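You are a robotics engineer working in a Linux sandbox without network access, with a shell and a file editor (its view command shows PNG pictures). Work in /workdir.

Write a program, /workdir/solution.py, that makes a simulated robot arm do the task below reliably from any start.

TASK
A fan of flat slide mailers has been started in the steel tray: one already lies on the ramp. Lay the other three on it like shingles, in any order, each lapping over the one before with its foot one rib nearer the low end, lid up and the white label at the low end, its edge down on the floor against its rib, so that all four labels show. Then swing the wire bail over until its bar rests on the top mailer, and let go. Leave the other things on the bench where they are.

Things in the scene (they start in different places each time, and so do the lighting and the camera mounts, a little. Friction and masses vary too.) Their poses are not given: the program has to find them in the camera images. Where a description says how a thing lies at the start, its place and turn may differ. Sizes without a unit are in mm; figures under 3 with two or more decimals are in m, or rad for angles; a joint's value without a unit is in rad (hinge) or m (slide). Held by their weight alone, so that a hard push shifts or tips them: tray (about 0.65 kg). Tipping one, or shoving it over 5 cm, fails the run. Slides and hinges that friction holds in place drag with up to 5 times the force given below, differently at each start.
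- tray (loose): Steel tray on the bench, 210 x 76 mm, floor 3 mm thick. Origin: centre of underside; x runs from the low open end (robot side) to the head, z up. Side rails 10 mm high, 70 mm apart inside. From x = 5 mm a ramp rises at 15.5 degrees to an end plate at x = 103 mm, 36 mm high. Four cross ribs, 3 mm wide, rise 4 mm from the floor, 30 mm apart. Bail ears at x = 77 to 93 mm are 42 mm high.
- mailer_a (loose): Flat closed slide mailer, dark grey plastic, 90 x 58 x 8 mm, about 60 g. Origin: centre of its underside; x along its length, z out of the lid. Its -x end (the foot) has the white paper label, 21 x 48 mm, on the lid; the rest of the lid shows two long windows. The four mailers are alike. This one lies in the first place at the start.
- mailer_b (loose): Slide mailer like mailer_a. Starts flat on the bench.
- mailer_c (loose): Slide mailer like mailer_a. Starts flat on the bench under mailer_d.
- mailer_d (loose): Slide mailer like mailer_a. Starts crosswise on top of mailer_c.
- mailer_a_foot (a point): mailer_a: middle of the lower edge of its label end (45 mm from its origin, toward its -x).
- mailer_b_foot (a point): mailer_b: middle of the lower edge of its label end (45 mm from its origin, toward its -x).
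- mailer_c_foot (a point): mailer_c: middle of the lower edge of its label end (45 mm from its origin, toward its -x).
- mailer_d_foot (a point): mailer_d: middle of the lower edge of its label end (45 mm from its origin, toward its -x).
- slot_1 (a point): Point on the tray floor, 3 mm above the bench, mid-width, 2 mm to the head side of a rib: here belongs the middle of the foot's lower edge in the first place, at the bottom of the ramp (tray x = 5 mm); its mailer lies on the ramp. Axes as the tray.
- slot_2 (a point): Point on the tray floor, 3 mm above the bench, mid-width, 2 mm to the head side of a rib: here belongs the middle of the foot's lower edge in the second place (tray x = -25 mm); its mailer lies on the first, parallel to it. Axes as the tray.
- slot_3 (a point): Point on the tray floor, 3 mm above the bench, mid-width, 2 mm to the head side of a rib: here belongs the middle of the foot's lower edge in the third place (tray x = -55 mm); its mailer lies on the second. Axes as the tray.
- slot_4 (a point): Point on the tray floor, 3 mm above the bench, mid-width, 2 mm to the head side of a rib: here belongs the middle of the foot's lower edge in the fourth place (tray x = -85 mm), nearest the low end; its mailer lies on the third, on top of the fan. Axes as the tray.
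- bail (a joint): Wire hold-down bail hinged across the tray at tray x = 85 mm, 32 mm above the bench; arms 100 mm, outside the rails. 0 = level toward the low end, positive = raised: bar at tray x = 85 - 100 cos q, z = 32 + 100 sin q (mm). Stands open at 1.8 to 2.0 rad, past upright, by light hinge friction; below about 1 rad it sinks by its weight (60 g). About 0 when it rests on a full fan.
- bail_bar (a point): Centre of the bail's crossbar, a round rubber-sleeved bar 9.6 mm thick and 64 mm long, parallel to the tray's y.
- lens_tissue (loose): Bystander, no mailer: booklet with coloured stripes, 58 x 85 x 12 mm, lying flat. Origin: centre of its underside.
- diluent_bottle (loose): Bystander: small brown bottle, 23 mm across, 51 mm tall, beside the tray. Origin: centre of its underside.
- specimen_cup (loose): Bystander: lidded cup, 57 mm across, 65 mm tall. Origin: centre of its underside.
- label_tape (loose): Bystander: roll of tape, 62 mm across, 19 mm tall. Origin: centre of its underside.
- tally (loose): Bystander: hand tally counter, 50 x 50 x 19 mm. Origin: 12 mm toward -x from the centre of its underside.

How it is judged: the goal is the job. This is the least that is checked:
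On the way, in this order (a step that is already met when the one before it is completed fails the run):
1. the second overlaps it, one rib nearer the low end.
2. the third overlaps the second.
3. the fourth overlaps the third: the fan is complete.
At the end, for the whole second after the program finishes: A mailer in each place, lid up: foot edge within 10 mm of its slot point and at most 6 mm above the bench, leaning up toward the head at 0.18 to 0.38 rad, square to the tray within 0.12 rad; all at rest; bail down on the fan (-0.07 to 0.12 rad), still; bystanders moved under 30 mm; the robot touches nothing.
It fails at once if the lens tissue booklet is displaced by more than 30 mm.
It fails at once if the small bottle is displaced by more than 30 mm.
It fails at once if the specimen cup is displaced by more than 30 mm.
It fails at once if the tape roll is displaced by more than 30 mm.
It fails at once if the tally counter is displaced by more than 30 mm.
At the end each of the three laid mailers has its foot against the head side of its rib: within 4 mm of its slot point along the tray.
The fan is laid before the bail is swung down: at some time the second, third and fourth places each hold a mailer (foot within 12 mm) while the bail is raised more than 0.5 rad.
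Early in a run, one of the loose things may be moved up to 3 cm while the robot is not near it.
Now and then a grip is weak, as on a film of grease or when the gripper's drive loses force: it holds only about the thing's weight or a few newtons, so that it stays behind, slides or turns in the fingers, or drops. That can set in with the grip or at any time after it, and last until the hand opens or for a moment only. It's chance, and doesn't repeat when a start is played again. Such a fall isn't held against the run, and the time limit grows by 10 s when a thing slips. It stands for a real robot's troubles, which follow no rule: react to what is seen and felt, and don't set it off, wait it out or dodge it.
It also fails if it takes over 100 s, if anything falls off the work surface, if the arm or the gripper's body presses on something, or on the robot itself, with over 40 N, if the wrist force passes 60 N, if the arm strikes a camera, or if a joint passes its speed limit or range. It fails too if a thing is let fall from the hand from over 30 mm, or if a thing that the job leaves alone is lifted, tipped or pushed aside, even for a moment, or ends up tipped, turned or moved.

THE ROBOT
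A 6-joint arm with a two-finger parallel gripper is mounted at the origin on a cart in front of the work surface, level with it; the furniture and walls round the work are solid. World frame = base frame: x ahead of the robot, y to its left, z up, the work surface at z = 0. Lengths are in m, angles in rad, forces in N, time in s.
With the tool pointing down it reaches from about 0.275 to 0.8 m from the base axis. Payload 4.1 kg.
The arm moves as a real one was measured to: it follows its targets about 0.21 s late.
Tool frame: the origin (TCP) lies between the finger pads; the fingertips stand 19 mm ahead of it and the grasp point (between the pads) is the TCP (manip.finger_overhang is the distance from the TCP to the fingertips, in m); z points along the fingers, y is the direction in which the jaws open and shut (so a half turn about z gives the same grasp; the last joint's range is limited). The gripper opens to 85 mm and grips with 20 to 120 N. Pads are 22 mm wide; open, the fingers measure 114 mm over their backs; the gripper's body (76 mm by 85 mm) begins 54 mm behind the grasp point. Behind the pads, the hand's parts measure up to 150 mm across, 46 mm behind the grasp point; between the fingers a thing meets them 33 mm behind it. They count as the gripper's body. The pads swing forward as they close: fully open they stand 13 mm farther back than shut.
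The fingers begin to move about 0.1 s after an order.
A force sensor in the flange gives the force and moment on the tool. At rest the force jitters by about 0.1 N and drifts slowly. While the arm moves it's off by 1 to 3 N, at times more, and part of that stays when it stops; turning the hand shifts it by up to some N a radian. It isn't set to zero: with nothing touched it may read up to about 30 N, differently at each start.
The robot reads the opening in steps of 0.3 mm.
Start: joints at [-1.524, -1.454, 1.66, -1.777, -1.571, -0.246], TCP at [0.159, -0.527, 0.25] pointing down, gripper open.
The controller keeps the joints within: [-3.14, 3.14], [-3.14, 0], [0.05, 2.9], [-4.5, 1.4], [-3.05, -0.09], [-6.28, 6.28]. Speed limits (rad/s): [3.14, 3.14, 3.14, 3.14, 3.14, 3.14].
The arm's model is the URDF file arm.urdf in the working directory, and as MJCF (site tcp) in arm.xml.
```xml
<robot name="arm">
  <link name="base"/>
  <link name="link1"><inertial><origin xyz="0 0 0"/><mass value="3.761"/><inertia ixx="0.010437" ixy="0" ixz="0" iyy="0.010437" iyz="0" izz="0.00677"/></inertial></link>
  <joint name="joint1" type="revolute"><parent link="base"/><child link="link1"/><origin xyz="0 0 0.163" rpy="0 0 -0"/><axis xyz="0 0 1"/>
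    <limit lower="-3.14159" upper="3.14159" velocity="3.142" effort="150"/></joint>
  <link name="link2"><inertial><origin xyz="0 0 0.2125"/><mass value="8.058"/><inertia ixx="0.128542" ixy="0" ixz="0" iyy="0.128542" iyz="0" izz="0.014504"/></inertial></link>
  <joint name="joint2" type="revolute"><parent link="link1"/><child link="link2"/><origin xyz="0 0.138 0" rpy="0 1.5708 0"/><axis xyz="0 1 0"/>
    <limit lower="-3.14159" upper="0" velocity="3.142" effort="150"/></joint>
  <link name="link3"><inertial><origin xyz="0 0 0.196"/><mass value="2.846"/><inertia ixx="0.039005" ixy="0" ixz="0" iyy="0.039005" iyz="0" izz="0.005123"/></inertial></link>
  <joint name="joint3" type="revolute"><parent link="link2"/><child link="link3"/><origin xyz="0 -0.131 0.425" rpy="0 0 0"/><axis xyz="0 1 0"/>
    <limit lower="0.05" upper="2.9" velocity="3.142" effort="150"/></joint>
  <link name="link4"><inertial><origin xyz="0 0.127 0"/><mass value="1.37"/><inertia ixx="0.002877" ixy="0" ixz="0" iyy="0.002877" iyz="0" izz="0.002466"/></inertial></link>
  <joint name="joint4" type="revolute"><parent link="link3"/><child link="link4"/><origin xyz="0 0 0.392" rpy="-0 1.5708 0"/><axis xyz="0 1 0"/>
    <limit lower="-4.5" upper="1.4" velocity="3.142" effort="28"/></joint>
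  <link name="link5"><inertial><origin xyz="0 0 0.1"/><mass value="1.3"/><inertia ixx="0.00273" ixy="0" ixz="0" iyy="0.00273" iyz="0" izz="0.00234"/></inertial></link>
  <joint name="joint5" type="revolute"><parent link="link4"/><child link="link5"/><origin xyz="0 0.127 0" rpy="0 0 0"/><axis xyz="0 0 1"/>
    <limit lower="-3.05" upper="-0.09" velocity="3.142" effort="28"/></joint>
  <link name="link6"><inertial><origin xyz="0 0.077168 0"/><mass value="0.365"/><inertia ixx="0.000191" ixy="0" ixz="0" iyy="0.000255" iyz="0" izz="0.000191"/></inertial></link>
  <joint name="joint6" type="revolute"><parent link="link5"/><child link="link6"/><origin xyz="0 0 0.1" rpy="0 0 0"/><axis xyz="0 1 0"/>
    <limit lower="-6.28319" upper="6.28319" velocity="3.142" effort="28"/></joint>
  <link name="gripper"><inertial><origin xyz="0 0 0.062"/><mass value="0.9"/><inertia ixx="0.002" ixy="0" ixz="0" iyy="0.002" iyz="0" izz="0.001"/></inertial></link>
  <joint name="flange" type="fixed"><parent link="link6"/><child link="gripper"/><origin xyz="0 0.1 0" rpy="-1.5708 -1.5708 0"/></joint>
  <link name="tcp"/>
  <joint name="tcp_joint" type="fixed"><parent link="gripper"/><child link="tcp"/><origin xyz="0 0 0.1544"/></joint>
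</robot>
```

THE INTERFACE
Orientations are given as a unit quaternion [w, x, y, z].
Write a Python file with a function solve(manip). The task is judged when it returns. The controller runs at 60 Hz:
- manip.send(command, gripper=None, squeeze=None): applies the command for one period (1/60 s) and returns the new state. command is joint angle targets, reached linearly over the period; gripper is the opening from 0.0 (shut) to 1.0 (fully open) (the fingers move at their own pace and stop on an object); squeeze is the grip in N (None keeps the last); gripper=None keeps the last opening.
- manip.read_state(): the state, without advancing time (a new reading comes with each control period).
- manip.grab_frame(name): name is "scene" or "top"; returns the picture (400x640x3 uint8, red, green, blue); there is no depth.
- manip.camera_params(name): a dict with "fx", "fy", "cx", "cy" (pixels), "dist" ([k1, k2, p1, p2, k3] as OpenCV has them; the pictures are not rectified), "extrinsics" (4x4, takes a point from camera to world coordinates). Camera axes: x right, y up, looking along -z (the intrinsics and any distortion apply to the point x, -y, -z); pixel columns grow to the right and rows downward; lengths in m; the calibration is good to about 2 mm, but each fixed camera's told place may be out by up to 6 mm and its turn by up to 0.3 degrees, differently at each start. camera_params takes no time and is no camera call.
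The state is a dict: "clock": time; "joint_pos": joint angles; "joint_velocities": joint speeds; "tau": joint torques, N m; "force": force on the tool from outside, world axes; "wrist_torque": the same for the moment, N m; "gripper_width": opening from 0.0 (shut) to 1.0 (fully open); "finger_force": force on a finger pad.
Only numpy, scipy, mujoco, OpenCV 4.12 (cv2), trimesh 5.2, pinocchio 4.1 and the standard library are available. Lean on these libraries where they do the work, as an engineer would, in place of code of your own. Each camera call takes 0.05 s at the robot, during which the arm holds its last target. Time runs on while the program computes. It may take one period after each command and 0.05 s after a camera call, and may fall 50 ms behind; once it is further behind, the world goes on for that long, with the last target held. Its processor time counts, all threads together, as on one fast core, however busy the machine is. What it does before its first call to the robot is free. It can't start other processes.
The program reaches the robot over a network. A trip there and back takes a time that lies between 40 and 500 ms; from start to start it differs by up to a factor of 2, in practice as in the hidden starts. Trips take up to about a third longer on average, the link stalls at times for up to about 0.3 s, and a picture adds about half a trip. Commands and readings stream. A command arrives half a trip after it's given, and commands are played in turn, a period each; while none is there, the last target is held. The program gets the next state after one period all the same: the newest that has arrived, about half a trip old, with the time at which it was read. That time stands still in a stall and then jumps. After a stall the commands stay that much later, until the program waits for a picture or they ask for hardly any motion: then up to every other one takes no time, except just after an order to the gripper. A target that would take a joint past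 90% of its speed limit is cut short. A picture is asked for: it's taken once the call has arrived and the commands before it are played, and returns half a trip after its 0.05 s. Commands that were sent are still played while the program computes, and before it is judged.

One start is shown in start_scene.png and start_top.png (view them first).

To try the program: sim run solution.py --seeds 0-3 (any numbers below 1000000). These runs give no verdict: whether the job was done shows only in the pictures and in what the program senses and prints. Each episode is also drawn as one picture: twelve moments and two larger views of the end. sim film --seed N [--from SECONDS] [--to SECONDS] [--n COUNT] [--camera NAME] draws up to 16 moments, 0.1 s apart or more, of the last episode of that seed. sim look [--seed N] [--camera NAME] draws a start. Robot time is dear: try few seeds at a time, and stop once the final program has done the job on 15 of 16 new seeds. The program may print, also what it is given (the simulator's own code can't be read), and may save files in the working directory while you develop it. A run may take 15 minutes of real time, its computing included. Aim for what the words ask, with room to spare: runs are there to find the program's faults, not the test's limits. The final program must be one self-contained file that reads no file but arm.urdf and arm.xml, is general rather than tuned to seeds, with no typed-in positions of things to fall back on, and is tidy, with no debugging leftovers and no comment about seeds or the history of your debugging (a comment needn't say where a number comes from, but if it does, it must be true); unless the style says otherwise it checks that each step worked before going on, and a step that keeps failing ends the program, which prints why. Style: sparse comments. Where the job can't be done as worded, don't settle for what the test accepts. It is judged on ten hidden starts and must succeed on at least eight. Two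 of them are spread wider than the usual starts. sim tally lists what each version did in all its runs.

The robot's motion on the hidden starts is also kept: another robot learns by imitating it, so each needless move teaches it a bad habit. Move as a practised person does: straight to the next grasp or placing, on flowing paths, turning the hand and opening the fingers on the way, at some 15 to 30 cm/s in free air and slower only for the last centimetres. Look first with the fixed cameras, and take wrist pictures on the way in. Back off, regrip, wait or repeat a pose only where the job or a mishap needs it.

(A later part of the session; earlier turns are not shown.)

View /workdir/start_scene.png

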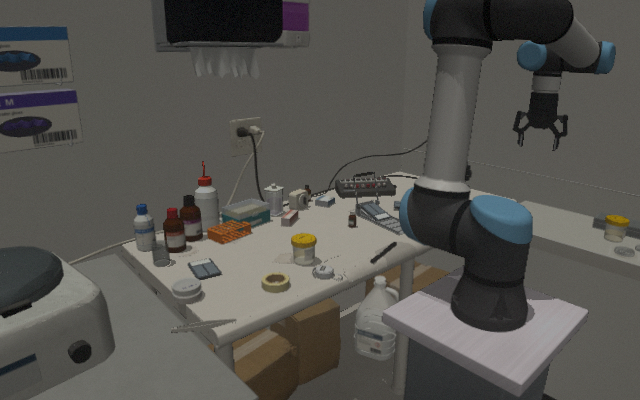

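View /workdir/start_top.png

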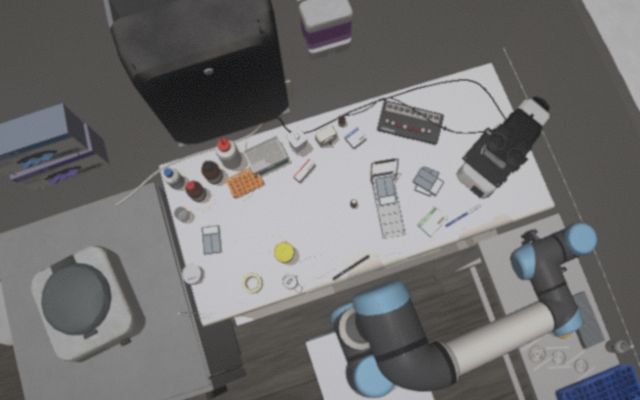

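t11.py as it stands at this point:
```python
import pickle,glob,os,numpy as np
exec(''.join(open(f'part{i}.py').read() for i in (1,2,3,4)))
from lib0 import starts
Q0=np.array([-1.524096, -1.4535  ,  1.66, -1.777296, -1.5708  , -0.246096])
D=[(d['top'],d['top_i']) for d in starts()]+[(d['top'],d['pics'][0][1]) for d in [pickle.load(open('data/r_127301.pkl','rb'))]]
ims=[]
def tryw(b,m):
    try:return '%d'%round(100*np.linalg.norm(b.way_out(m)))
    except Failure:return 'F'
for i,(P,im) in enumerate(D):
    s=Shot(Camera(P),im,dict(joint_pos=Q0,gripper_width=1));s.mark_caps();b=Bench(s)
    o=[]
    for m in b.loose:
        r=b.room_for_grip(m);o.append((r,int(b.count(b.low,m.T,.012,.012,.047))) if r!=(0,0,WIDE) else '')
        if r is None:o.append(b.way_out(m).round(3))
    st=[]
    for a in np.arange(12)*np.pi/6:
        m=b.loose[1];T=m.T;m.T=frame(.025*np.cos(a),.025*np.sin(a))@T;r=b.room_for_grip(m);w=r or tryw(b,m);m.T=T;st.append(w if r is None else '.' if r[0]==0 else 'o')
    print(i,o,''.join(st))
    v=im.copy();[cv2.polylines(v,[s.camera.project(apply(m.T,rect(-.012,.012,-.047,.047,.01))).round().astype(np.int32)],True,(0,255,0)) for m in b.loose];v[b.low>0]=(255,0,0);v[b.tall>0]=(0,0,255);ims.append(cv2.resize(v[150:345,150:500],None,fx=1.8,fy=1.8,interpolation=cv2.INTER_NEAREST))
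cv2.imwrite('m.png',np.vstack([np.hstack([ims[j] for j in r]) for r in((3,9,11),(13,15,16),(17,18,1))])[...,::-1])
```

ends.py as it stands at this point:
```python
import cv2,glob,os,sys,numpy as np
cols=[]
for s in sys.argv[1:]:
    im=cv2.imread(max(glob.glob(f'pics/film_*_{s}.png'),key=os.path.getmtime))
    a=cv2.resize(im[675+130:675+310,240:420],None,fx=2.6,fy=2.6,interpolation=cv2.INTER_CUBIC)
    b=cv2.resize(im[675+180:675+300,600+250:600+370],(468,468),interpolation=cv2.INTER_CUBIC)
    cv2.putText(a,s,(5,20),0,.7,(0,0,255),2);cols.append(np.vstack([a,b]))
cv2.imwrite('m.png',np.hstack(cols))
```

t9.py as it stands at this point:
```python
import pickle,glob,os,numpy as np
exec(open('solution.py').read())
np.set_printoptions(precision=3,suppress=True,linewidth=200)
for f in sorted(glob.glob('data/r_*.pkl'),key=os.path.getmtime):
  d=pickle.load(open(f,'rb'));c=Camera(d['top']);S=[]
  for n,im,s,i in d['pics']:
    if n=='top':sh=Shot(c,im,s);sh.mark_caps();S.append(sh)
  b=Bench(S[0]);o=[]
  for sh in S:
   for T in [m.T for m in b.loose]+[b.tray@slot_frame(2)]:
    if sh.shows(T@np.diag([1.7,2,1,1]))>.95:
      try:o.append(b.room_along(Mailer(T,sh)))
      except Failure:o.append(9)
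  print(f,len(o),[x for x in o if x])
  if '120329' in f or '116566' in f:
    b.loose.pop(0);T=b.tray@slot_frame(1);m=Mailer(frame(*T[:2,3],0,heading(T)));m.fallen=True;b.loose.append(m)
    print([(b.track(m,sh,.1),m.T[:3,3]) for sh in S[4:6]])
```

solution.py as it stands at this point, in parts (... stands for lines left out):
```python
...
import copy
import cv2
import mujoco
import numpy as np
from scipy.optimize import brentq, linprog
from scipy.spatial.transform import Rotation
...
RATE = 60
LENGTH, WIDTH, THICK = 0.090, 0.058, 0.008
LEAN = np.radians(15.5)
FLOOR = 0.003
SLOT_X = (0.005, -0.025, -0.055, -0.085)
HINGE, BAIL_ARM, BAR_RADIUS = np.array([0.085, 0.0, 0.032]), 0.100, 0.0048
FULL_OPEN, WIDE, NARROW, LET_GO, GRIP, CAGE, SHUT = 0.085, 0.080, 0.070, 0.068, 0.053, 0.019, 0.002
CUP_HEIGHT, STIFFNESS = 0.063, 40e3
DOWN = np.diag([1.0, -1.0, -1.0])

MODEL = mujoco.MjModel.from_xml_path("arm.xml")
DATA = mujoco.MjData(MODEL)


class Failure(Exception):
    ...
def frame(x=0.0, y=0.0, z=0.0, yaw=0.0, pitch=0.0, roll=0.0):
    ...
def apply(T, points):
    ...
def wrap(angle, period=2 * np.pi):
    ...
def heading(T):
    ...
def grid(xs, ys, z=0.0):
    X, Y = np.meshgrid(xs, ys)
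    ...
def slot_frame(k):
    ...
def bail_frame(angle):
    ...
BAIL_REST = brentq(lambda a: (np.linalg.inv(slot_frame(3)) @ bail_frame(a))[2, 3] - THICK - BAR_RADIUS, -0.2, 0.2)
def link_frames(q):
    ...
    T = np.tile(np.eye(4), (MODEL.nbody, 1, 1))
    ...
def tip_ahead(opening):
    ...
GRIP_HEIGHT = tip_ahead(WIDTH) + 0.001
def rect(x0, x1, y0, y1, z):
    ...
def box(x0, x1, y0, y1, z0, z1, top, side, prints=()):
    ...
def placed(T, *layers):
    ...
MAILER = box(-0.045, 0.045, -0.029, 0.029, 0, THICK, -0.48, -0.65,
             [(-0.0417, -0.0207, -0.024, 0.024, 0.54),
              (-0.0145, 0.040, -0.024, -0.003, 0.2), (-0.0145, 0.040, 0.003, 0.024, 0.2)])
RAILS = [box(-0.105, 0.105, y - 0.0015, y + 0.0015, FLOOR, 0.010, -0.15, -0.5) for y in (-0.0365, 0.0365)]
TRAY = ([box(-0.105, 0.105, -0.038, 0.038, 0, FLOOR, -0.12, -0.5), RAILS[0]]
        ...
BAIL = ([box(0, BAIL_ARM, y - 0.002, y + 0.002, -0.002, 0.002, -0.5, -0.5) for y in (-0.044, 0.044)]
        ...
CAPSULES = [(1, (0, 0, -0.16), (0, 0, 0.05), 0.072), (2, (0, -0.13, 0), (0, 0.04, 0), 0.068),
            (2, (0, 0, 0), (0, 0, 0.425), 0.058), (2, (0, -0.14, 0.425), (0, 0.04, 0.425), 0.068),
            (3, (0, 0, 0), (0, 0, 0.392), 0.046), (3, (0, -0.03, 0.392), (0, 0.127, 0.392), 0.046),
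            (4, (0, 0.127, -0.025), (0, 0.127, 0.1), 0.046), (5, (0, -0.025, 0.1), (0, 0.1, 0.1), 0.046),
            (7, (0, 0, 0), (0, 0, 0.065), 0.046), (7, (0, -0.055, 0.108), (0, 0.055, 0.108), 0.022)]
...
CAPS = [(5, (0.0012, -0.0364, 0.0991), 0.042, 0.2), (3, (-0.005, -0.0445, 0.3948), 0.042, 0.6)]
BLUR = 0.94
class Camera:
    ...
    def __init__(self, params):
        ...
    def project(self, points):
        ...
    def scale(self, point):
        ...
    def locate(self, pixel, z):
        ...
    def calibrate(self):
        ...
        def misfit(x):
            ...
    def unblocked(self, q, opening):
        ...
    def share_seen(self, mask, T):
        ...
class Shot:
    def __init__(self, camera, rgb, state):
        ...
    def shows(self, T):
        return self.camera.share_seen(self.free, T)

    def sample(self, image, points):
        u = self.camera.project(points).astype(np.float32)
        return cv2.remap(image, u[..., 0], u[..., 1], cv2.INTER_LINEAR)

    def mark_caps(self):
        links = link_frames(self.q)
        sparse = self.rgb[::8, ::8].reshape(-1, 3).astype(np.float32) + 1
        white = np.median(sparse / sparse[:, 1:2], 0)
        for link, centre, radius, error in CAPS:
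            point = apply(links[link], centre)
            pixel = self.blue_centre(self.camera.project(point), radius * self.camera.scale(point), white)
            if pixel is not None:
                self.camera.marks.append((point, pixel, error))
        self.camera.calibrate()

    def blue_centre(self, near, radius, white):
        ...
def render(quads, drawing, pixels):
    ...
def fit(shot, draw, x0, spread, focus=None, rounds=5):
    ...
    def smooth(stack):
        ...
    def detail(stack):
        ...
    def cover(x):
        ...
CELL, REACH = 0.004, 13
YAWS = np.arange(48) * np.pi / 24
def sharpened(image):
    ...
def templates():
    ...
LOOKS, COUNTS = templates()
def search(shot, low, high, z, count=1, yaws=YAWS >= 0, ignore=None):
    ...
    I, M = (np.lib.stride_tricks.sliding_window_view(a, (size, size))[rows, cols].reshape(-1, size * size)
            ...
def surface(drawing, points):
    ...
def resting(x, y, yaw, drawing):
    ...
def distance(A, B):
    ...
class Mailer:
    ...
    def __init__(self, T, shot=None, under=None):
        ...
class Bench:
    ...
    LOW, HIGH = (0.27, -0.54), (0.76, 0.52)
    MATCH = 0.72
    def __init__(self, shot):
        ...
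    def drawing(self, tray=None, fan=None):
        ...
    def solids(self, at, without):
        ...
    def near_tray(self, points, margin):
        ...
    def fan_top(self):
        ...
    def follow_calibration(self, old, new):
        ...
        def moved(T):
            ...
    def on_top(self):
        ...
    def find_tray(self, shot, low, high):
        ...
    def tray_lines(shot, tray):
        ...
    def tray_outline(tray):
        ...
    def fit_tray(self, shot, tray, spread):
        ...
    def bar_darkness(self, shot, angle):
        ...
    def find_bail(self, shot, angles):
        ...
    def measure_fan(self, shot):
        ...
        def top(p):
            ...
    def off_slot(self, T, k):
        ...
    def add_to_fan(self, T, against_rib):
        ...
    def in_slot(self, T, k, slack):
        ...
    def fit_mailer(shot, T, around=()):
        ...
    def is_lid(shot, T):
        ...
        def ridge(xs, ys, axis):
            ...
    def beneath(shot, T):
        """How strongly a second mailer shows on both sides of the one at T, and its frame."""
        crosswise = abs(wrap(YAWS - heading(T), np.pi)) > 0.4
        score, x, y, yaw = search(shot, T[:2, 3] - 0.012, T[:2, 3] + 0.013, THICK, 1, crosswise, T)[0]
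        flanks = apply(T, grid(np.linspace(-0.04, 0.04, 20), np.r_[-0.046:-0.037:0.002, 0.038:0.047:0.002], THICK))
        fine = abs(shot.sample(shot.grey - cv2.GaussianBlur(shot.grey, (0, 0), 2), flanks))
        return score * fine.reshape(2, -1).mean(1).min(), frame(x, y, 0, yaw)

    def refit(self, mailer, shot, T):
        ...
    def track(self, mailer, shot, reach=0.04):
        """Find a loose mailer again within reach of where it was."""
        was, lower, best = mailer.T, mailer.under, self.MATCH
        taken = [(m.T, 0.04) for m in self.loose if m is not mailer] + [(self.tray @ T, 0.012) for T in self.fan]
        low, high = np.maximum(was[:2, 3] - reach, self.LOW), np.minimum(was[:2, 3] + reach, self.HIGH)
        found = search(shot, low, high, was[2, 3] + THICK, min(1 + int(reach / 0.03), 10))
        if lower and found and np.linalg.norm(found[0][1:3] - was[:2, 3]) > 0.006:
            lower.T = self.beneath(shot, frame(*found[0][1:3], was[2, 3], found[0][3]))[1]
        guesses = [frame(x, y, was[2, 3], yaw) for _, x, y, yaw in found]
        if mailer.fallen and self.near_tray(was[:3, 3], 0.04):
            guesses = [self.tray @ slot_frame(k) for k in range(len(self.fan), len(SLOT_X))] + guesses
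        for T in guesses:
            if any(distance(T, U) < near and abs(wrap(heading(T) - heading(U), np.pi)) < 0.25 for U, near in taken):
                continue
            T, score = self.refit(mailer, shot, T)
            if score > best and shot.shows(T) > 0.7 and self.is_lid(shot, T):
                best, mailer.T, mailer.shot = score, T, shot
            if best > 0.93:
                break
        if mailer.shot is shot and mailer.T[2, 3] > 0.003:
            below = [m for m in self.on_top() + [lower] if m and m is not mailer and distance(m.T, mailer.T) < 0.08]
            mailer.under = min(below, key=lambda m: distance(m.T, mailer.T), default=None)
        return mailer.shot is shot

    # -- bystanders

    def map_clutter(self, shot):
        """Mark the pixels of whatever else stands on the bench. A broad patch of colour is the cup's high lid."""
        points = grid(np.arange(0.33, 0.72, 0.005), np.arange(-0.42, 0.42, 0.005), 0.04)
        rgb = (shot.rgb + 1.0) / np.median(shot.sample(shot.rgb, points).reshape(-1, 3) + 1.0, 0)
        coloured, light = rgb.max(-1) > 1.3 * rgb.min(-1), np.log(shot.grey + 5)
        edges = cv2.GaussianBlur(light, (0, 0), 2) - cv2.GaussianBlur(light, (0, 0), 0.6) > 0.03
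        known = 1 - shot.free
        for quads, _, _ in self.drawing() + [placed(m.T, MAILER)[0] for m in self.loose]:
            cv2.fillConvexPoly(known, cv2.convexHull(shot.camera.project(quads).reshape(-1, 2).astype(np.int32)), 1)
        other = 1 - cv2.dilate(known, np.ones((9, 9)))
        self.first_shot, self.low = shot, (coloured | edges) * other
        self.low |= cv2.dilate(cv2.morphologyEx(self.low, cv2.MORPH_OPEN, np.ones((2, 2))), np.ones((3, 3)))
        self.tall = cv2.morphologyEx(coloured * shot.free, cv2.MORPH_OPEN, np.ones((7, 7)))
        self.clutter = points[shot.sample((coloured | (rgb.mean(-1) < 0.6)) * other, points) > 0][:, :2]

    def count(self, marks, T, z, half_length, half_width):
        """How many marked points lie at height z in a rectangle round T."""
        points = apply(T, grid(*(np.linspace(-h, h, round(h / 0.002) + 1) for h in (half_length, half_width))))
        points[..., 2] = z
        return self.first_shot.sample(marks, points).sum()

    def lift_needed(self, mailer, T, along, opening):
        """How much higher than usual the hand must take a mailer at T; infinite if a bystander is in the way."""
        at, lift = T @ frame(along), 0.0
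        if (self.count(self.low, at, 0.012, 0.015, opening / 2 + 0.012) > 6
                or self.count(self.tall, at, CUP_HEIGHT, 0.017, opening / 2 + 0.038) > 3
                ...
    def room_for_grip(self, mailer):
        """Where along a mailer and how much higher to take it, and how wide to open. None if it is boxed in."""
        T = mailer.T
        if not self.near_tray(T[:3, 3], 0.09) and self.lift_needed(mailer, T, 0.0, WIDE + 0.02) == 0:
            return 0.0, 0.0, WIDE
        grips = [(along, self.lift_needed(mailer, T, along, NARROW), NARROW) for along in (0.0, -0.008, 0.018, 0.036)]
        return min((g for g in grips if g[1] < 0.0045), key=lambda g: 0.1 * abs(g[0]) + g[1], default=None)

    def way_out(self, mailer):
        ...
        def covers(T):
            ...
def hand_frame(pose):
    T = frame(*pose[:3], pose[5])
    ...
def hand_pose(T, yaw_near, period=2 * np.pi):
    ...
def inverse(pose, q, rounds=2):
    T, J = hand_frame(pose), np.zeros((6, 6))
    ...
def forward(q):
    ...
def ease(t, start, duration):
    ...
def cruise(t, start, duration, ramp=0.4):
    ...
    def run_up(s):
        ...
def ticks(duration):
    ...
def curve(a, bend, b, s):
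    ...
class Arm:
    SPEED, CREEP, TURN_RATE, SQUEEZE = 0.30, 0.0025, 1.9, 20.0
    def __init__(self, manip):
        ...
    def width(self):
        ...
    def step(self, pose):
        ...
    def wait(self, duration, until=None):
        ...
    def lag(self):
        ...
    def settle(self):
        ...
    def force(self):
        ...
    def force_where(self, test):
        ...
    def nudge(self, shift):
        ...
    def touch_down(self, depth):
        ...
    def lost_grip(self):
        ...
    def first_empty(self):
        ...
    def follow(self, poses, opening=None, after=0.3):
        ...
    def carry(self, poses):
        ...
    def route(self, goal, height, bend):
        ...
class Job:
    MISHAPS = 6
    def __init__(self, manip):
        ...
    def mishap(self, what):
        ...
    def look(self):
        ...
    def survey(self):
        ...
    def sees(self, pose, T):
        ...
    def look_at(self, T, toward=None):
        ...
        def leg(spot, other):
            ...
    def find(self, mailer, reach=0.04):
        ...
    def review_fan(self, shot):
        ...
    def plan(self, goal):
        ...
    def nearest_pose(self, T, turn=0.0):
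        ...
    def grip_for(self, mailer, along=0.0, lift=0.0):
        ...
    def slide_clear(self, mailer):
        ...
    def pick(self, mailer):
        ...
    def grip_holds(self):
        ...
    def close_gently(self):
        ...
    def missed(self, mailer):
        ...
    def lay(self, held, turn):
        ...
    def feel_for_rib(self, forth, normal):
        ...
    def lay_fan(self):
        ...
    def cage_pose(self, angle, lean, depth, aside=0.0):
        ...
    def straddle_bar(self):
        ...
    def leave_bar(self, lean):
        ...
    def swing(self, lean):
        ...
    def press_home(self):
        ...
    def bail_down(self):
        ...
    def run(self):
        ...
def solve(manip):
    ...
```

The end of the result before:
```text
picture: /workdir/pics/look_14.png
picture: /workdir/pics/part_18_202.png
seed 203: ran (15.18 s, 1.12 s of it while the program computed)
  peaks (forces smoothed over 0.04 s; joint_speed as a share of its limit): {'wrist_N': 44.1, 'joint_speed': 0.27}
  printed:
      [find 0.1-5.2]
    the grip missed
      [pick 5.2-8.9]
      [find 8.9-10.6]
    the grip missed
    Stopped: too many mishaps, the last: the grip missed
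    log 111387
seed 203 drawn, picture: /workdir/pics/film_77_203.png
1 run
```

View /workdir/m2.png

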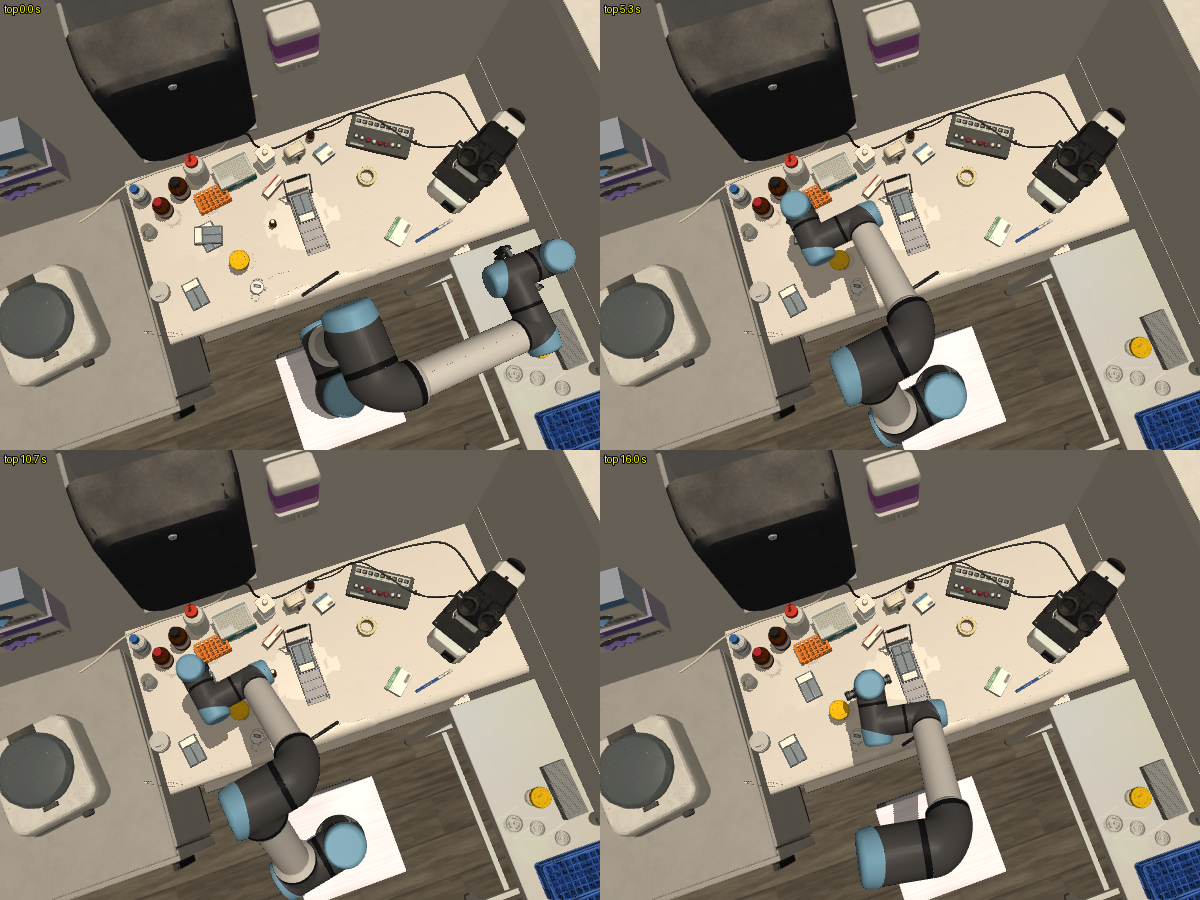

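```bash
cd /workdir && cat > t9.py <<'E'
exec(open('t4.py').read().split('\n#MAIN')[0])
import pickle,sys
np.set_printoptions(precision=3,suppress=True,linewidth=200)
d=pickle.load(open('data/r_111387.pkl','rb'));L=d['log']
for e in d['ev'][:8]:print(e['name'],e['npic'],e['i1'],[(T[:3,3],round(heading(T),2)) for T in e['loose']])
c=Camera(d['top']);S=[]
for n,im,s,i in d['pics']:
    if n=='top':sh=Shot(c,im,s);sh.mark_caps();S.append(sh);print(s['clock'],c.pose[:3,3]-c.told[:3,3])
    if len(S)==1:b=Bench(sh);print([(m.T[:3,3],heading(m.T)) for m in b.loose],[b.beneath(sh,frame(*m.T[:2,3],0,heading(m.T)))[0] for m in b.loose[:2]])
ims=[overlay(s,[],b.loose[0].T[:3,3],45,4) for s in S[:5]]+[overlay(s,[],b.loose[1].T[:3,3],45,4) for s in S[:5]]
cv2.imwrite('m.png',np.vstack([np.hstack(ims[:5]),np.hstack(ims[5:])])[...,::-1])
e=[e for e in d['ev'] if e['name']=='pick'][0]
for i in range(e['i1']-130,e['i1'],8):
    q,g,s=L[i];print(i,forward(q)[:3,3],forward(s['joint_pos'])[:3,3],s['force'],g*85,s['gripper_width']*85)
E
OMP_NUM_THREADS=1 python3 t9.py
```

View /workdir/m.png

```text
find 3 212 [(array([ 0.366, -0.341,  0.   ]), np.float64(1.83)), (array([0.481, 0.331, 0.   ]), np.float64(1.84)), (array([0.511, 0.338, 0.   ]), np.float64(-2.88))]
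review_fan 4 343 [(array([ 0.366, -0.342,  0.   ]), np.float64(1.83)), (array([0.481, 0.33 , 0.   ]), np.float64(1.84)), (array([0.512, 0.337, 0.   ]), np.float64(-2.88))]
pick 4 427 [(array([ 0.366, -0.342,  0.   ]), np.float64(1.83)), (array([0.481, 0.33 , 0.   ]), np.float64(1.84)), (array([0.512, 0.337, 0.   ]), np.float64(-2.88))]
find 5 518 [(array([ 0.367, -0.344,  0.   ]), np.float64(1.82)), (array([0.481, 0.33 , 0.   ]), np.float64(1.84)), (array([0.511, 0.337, 0.   ]), np.float64(-2.88))]
0.125 [ 0.    -0.002  0.002]
[(array([ 0.363, -0.34 ,  0.008]), np.float64(1.8122198024633462)), (array([0.477, 0.332, 0.   ]), np.float64(1.8378230959531938)), (array([ 0.371, -0.34 ,  0.   ]), np.float64(0.6544984694978736))] [np.float32(3.1302216), np.float32(1.3837303)]
2.4083 [-0.    -0.003  0.   ]
5.1833 [-0.    -0.001  0.003]
7.5417 [-0.001 -0.001  0.002]
10.6333 [-0.001 -0.001  0.002]
13.8417 [-0.001 -0.001  0.002]
297 [ 0.366 -0.341  0.071] [ 0.366 -0.289  0.106] [-4.561  8.413  3.635] 80.0 79.94379391100702
305 [ 0.366 -0.341  0.036] [ 0.366 -0.32   0.096] [-4.186  7.98   3.726] 80.0 79.94379391100702
313 [ 0.366 -0.341  0.017] [ 0.366 -0.335  0.073] [-5.66   8.165  3.568] 80.0 79.94379391100702
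321 [ 0.366 -0.341  0.016] [ 0.366 -0.34   0.045] [-5.549  8.639  2.347] 80.0 79.94379391100702
329 [ 0.366 -0.341  0.016] [ 0.366 -0.341  0.025] [-4.712  8.779  1.976] 80.0 79.94379391100702
337 [ 0.366 -0.341  0.016] [ 0.366 -0.341  0.019] [-4.605  8.534  2.628] 52.99999999999999 79.94379391100702
345 [ 0.366 -0.341  0.016] [ 0.366 -0.344  0.018] [-14.695  10.086  44.859] 52.99999999999999 73.2552693208431
353 [ 0.366 -0.341  0.016] [ 0.366 -0.344  0.018] [-14.764  10.665  45.299] 52.99999999999999 72.93676814988291
361 [ 0.366 -0.341  0.016] [ 0.366 -0.344  0.018] [-14.81   11.097  45.806] 52.99999999999999 72.93676814988291
369 [ 0.366 -0.341  0.016] [ 0.366 -0.344  0.018] [-15.079  11.009  45.707] 52.99999999999999 72.93676814988291
377 [ 0.366 -0.341  0.016] [ 0.366 -0.344  0.018] [-15.086  11.106  45.769] 52.99999999999999 72.93676814988291
385 [ 0.366 -0.341  0.016] [ 0.366 -0.344  0.018] [-14.873  11.073  45.994] 52.99999999999999 72.93676814988291
393 [ 0.366 -0.341  0.016] [ 0.366 -0.344  0.018] [-14.992  11.018  45.746] 52.99999999999999 72.93676814988291
401 [ 0.366 -0.341  0.016] [ 0.366 -0.344  0.018] [-14.952  11.249  45.887] 52.99999999999999 72.93676814988291
409 [ 0.366 -0.341  0.016] [ 0.366 -0.344  0.018] [-14.902  11.252  45.706] 52.99999999999999 72.93676814988291
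417 [ 0.366 -0.341  0.016] [ 0.366 -0.344  0.018] [-15.028  11.153  45.779] 80.0 72.93676814988291
425 [ 0.366 -0.341  0.016] [ 0.366 -0.344  0.018] [-14.76   11.123  45.639] 80.0 72.93676814988291
```

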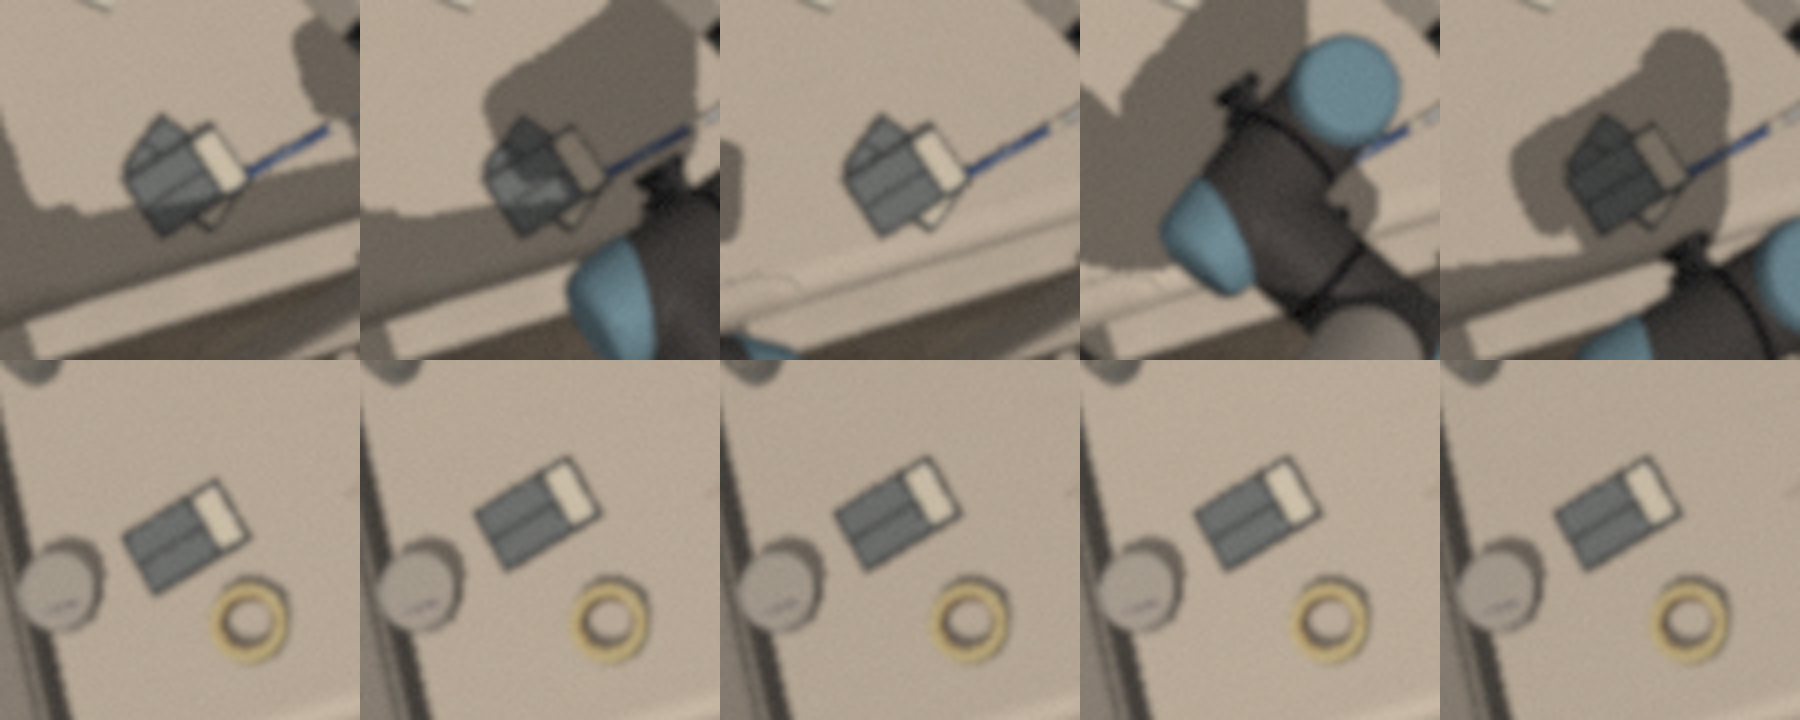

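```bash
cd /workdir && python3 - <<'E'
p=open('part2.py').read()
old=p[p.index('        found = search(shot, low, high, was[2, 3]'):p.index('        if mailer.shot is shot and mailer.T[2, 3]')]
p=p.replace(old,'''        found = search(shot, low, high, was[2, 3] + THICK, min(1 + int(reach / 0.03), 10))
        guesses = [frame(x, y, was[2, 3], yaw) for _, x, y, yaw in found]
        guesses.insert(1, was)
        if mailer.fallen and self.near_tray(was[:3, 3], 0.04):
            guesses = [self.tray @ slot_frame(k) for k in range(len(self.fan), len(SLOT_X))] + guesses
        lower_was = lower_is = lower and lower.T
        for T in guesses:
            if any(distance(T, U) < near and abs(wrap(heading(T) - heading(U), np.pi)) < 0.25 for U, near in taken):
                continue
            if lower:
                lower.T = self.beneath(shot, T)[1] if 0.006 < distance(T, was) < 0.04 else lower_was
            T, score = self.refit(mailer, shot, T)
            if score > best and shot.shows(T) > 0.7 and self.is_lid(shot, T):
                best, mailer.T, mailer.shot, lower_is = score, T, shot, lower and lower.T
            if best > 0.93:
                break
        if lower:
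            lower.T = lower_is
''')
p=p.replace('''        score, x, y, yaw = search(shot, T[:2, 3] - 0.012, T[:2, 3] + 0.013, THICK, 1, crosswise, T)[0]
''','''        found = search(shot, T[:2, 3] - 0.012, T[:2, 3] + 0.013, THICK, 1, crosswise, T)
        score, x, y, yaw = found[0] if found else (0.0, *T[:2, 3], heading(T) + np.pi / 2)
''')
old=p[p.index('    def map_clutter'):p.index('    def count(')]
p=p.replace(old,'''    def map_clutter(self, shot):
        """Mark the pixels of whatever else stands on the bench. A coloured patch of its size is the cup's lid."""
        points = grid(np.arange(0.33, 0.72, 0.005), np.arange(-0.42, 0.42, 0.005), 0.04)
        rgb = (shot.rgb + 1.0) / np.median(shot.sample(shot.rgb, points).reshape(-1, 3) + 1.0, 0)
        coloured, known = rgb.max(-1) > 1.3 * rgb.min(-1), 1 - shot.free
        for quads, _, _ in self.drawing() + [placed(m.T, MAILER)[0] for m in self.loose]:
            cv2.fillConvexPoly(known, cv2.convexHull(shot.camera.project(quads).reshape(-1, 2).astype(np.int32)), 1)
        other = 1 - cv2.dilate(known, np.ones((9, 9)))
        self.first_shot, self.low = shot, (coloured | shot.dark_edges()) * other
        self.low |= cv2.dilate(cv2.morphologyEx(self.low, cv2.MORPH_OPEN, np.ones((2, 2))), np.ones((3, 3)))
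        self.clutter = points[shot.sample((coloured | (rgb.mean(-1) < 0.6)) * other, points) > 0][:, :2]
        patches = cv2.morphologyEx(coloured * shot.free, cv2.MORPH_OPEN, np.ones((7, 7)))
        _, labels, stats, _ = cv2.connectedComponentsWithStats(patches)
        lid_area = np.pi * (CUP_RADIUS * shot.camera.scale(self.tray[:3, 3])) ** 2
        self.tall = patches * (stats[labels, cv2.CC_STAT_AREA] < 1.8 * lid_area)

    def forget_shadows(self, shot):
        """Marks that don't show again were the arm's shadow."""
        self.low &= cv2.dilate(shot.dark_edges() | (1 - shot.free), np.ones((7, 7)))

''')
p=p.replace('''        T = mailer.T
        if not self.near_tray(T[:3, 3], 0.09)''','''        T = mailer.T
        self.forget_shadows(mailer.shot)
        if not self.near_tray(T[:3, 3], 0.09)''')
open('part2.py','w').write(p)
p=open('part1.py').read()
p=p.replace("CUP_HEIGHT, STIFFNESS = 0.063, 40e3\n","CUP_HEIGHT, CUP_RADIUS = 0.063, 0.0285\nSTIFFNESS = 40e3\n")
p=p.replace('''    def mark_caps(self):''','''    def dark_edges(self):
        light = np.log(self.grey + 5)
        return cv2.GaussianBlur(light, (0, 0), 2) - cv2.GaussianBlur(light, (0, 0), 0.6) > 0.03

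    def mark_caps(self):''')
open('part1.py','w').write(p)
E
cat part[1-4].py > solution.py
cat > t9.py <<'E'
exec(open('t4.py').read().split('\n#MAIN')[0])
import pickle,sys,glob,os
np.set_printoptions(precision=3,suppress=True,linewidth=200)
for f in sorted(glob.glob('data/r_*.pkl'),key=os.path.getmtime):
  d=pickle.load(open(f,'rb'));c=Camera(d['top']);S=[];b=None
  for n,im,s,i in d['pics'][:2]:
    old=copy.copy(c);sh=Shot(c,im,s);sh.mark_caps();S.append(sh)
    if b:b.follow_calibration(old,c)
    else:b=Bench(sh)
  o=[]
  for m in b.loose[:2]:
    T=m.T;t=time.process_time();r=b.track(m,sh);o+=[r,round(1000*distance(T,m.T),1),round(m.T[2,3],3),round(b.refit(m,sh,m.T)[1],2),bool(b.is_lid(sh,m.T)),r and b.room_for_grip(m),round(time.process_time()-t,2),'|']
  b.track(b.loose[0],sh,1.);n,l,st,_=cv2.connectedComponentsWithStats(b.tall)
  print(f[7:13],*o,round(1000*distance(b.loose[0].T,b.loose[2].T)),np.sort(st[1:,4])[-3:],round(np.pi*(CUP_RADIUS*c.scale(b.tray[:3,3]))**2))
E
OMP_NUM_THREADS=1 python3 t9.py; sed -i 's/b=Bench(s)$/b=Bench(s);[setattr(m,"shot",s) for m in b.loose]/' t11.py;  OMP_NUM_THREADS=1 python3 t11.py
```

View /workdir/m.png

```text
140435 True 2.0 0.008 0.96 True (0.0, 0.0, 0.08) 0.03 | True 17.1 0.0 0.96 True (0.0, 0.0, 0.08) 0.01 | 9 [129 203 309] 243
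140211 True 2.9 0.008 0.98 True (0.0, 0.0, 0.08) 0.03 | True 0.0 0.0 0.96 True (0.0, 0.0, 0.08) 0.01 | 6 [129 193 327] 239
126483 True 2.7 0.008 0.97 True (0.0, 0.0, 0.08) 0.02 | True 18.2 0.0 0.97 True (0.0, 0.0, 0.08) 0.01 | 3 [122 189 305] 233
116820 True 1.4 0.008 0.97 True (0.0, 0.0, 0.08) 0.02 | True 0.3 0.0 0.89 True (0.0, 0.0, 0.08) 0.03 | 8 [144 216 311] 234
141733 True 3.3 0.008 0.97 True (0.0, 0.0, 0.07) 0.03 | False 0.0 0.0 0.57 False False 0.02 | 3 [122 184 305] 238
142401 True 2.3 0.008 0.97 True (0.0, 0.0, 0.08) 0.02 | True 0.0 0.0 0.98 True (0.0, 0.0, 0.08) 0.01 | 6 [145 217 332] 245
114422 True 1.3 0.008 0.98 True (0.0, 0.0, 0.08) 0.02 | True 20.0 0.0 0.97 True (0.0, 0.0, 0.08) 0.01 | 5 [148 199 314] 235
141531 True 2.2 0.008 0.96 True (0.0, 0.0, 0.08) 0.02 | True 0.1 0.0 0.98 True (0.0, 0.0, 0.07) 0.01 | 6 [132 202 321] 241
124600 True 2.7 0.008 0.97 True (0.0, 0.0, 0.08) 0.02 | False 0.0 0.0 0.0 False False 0.02 | 11 [161 305 334] 237
115692 True 3.3 0.008 0.98 True (0.0, 0.0, 0.08) 0.02 | True 15.6 0.0 0.96 True (0.0, 0.0, 0.08) 0.01 | 3 [143 228 321] 235
117738 True 0.6 0.008 0.97 True (0.0, 0.0, 0.08) 0.02 | True 26.9 0.0 0.97 True (0.0, 0.0, 0.07) 0.03 | 11 [177 196 310] 244
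120329 True 1.3 0.008 0.97 True (0.0, 0.0, 0.08) 0.02 | True 0.0 0.0 0.97 True (0.0, 0.0, 0.08) 0.01 | 4 [162 294 314] 241
127301 True 3.2 0.008 0.96 True (0.0, 0.0, 0.08) 0.02 | True 25.7 0.0 0.98 True (0.0, 0.0, 0.07) 0.01 | 6 [134 208 308] 236
106859 True 3.6 0.008 0.92 True (0.0, 0.0, 0.08) 0.02 | True 0.1 0.0 0.97 True None 0.01 | 9 [205 261 323] 237
121410 True 2.7 0.008 0.97 True (0.0, 0.0, 0.07) 0.04 | False 0.0 0.0 0.98 False False 0.02 | 7 [126 199 313] 236
140579 True 1.4 0.008 0.97 True (0.0, 0.0, 0.08) 0.02 | True 27.7 0.0 0.98 True (0.0, 0.0, 0.08) 0.01 | 11 [115 135 306] 241
116566 True 2.4 0.008 0.98 True (0.0, 0.0, 0.08) 0.02 | True 0.0 0.0 0.98 True (0.0, 0.0, 0.08) 0.01 | 11 [122 200 326] 245
111387 False 0.0 0.008 0.78 False False 0.04 | True 20.7 0.0 0.96 True (0.0, 0.0, 0.08) 0.01 | 8 [114 189 322] 237
0 ['', '', ''] ............
1 ['', '', ''] ..........2.
2 [((0.0, 0.0, 0.07), 0), '', ''] ............
3 ['', ((0.0, 0.0, 0.07), 0), ''] 2........223
4 [((0.0, 0.0, 0.07), 0), '', ((0.0, 0.0, 0.07), 0)] ............
5 ['', '', ''] ............
6 ['', ((0.0, 0.0, 0.07), 0), ''] ............
7 ['', '', ''] ............
8 ['', '', ''] ............
9 ['', '', ''] ........22..
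10 ['', '', ''] ............
11 ['', ((0.0, 0.0, 0.07), 0), ''] .....ooo....
12 ['', '', ''] ............
13 [((0.0, 0.0, 0.07), 0), '', ((0.0, 0.0, 0.07), 0)] ......o.....
14 ['', '', ''] ............
15 ['', ((0.0, 0.0, 0.07), 1), ''] ......oo2...
16 ['', '', ''] .....222....
17 ['', '', ''] ............
18 ['', '', ''] ............
19 ['', '', ''] ............
20 ['', '', ''] ............
```

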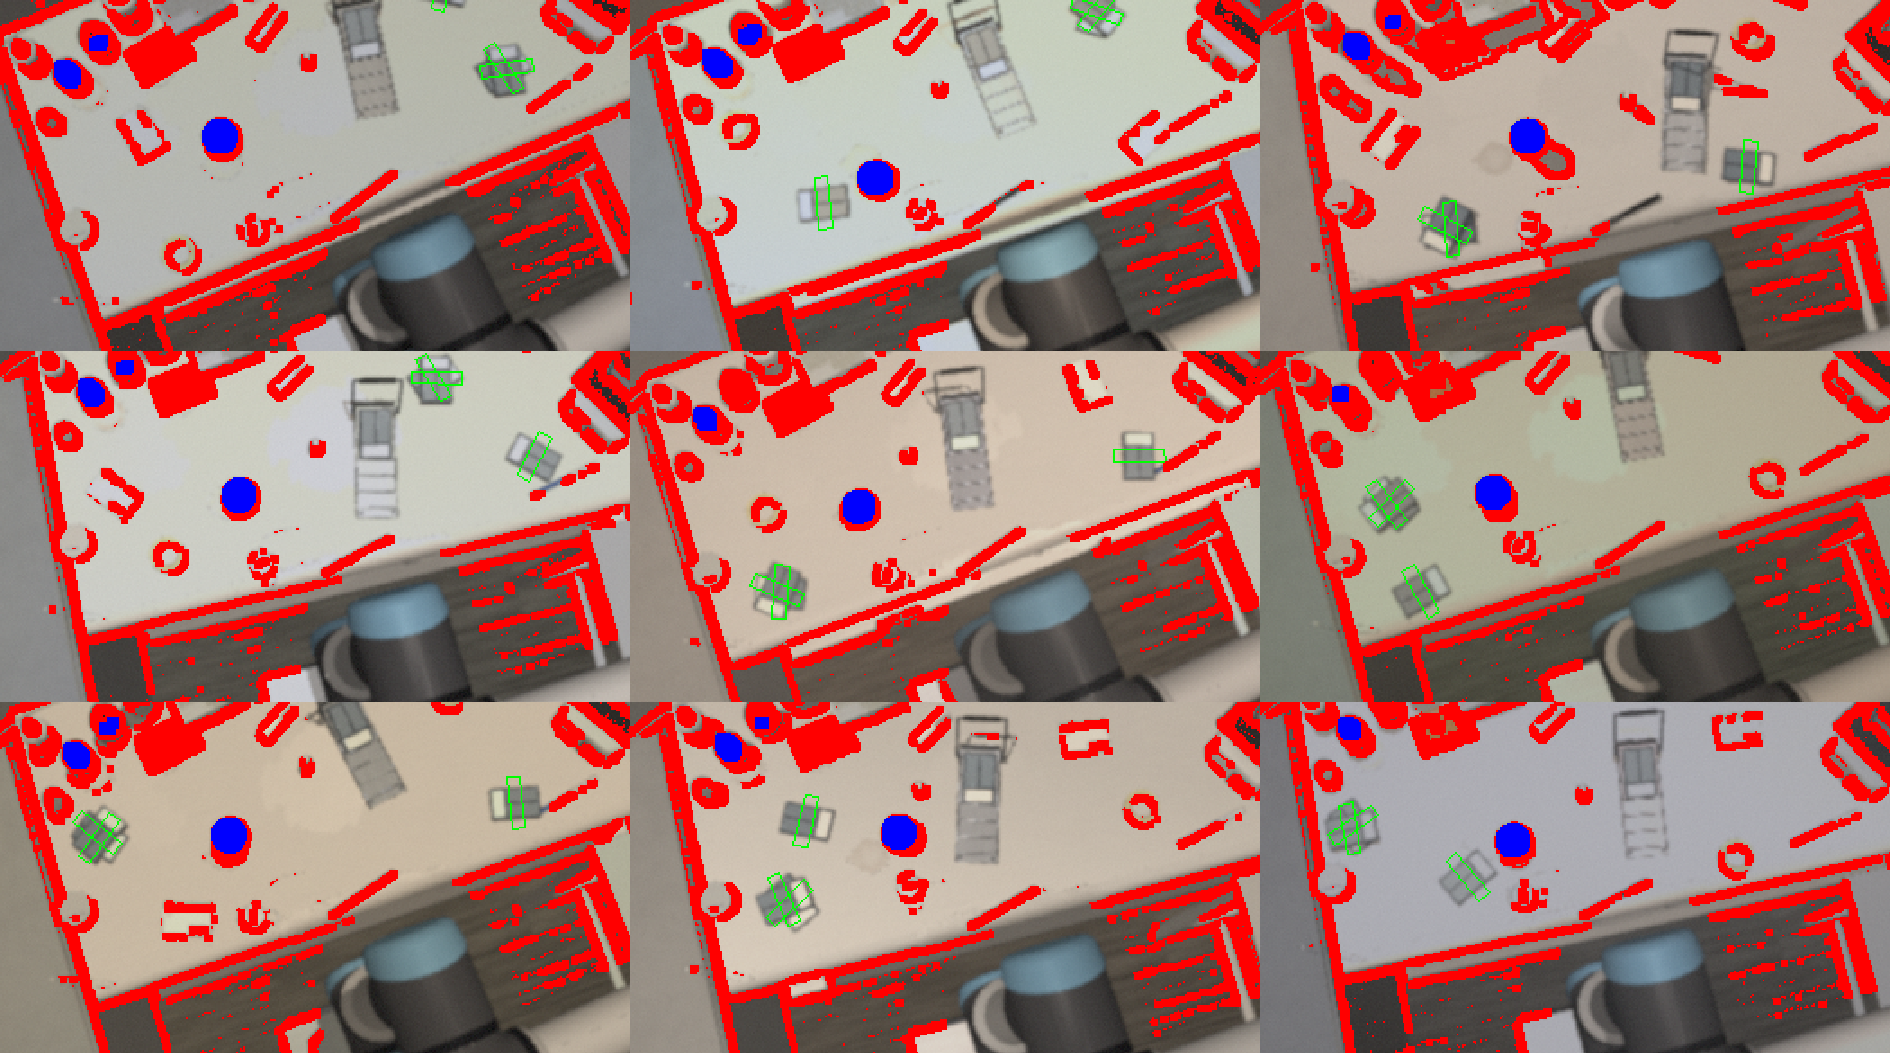

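```bash
cd /workdir && sed -i 's/< 1.8 \* lid_area/< 2.3 * lid_area/' part2.py && cat part[1-4].py > solution.py && OMP_NUM_THREADS=1 python3 t11.py | sed -n '19p' && md5sum solution.py && sim run solution.py --seeds 203 && sim run solution.py --seeds 300-303; python3 ends.py 300 301 302 303
```

View /workdir/m.png

```text
18 ['', '', ''] ............
5f353d4282cb7cee8afeb5e7b774c7ec  solution.py
seed 203: ran (32.52 s, 1.27 s of it while the program computed)
  peaks (forces smoothed over 0.04 s; joint_speed as a share of its limit): {'wrist_N': 9.16, 'joint_speed': 0.74}
  printed:
    place 2: foot -0.2 mm along, +2.5 mm across, turned -0.00 rad
    place 3: foot -0.9 mm along, +1.5 mm across, turned -0.00 rad
    place 4: foot -0.6 mm along, +1.1 mm across, turned +0.00 rad
    The fan is laid and the bail is down.
seed 203 drawn, picture: /workdir/pics/film_78_203.png
1 run
seed 300: ran (27.07 s, 0.88 s of it while the program computed)
  peaks (forces smoothed over 0.04 s; joint_speed as a share of its limit): {'wrist_N': 6.73, 'joint_speed': 0.6}
  printed:
    place 2: foot +1.2 mm along, +2.2 mm across, turned +0.01 rad
    place 3: foot +0.7 mm along, +1.2 mm across, turned +0.00 rad
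    place 4: foot +0.1 mm along, +1.8 mm across, turned +0.00 rad
    The fan is laid and the bail is down.
seed 301: ran (31.7 s, 0.81 s of it while the program computed)
  peaks (forces smoothed over 0.04 s; joint_speed as a share of its limit): {'wrist_N': 7.04, 'joint_speed': 0.83}
  printed:
    place 2: foot +1.9 mm along, +0.5 mm across, turned +0.00 rad
    place 3: foot +1.5 mm along, -0.6 mm across, turned +0.01 rad
    The fan is laid and the bail is down.
seed 302: ran (29.75 s, 0.83 s of it while the program computed)
  peaks (forces smoothed over 0.04 s; joint_speed as a share of its limit): {'wrist_N': 7.36, 'joint_speed': 0.77}
  printed:
    place 2: foot +0.3 mm along, +1.3 mm across, turned +0.00 rad
    place 3: foot +0.2 mm along, +1.4 mm across, turned +0.01 rad
    place 4: foot -0.8 mm along, +1.5 mm across, turned +0.00 rad
    The fan is laid and the bail is down.
seed 303: ran (30.42 s, 0.59 s of it while the program computed)
  peaks (forces smoothed over 0.04 s; joint_speed as a share of its limit): {'wrist_N': 6.89, 'joint_speed': 0.77}
  printed:
    place 2: foot +1.9 mm along, +1.2 mm across, turned -0.01 rad
    place 3: foot +1.2 mm along, +0.2 mm across, turned -0.00 rad
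    place 4: foot -0.6 mm along, +3.2 mm across, turned -0.03 rad
    The fan is laid and the bail is down.
seed 300 drawn, picture: /workdir/pics/film_82_300.png
seed 301 drawn, picture: /workdir/pics/film_82_301.png
seed 302 drawn, picture: /workdir/pics/film_82_302.png
seed 303 drawn, picture: /workdir/pics/film_82_303.png
4 run
```

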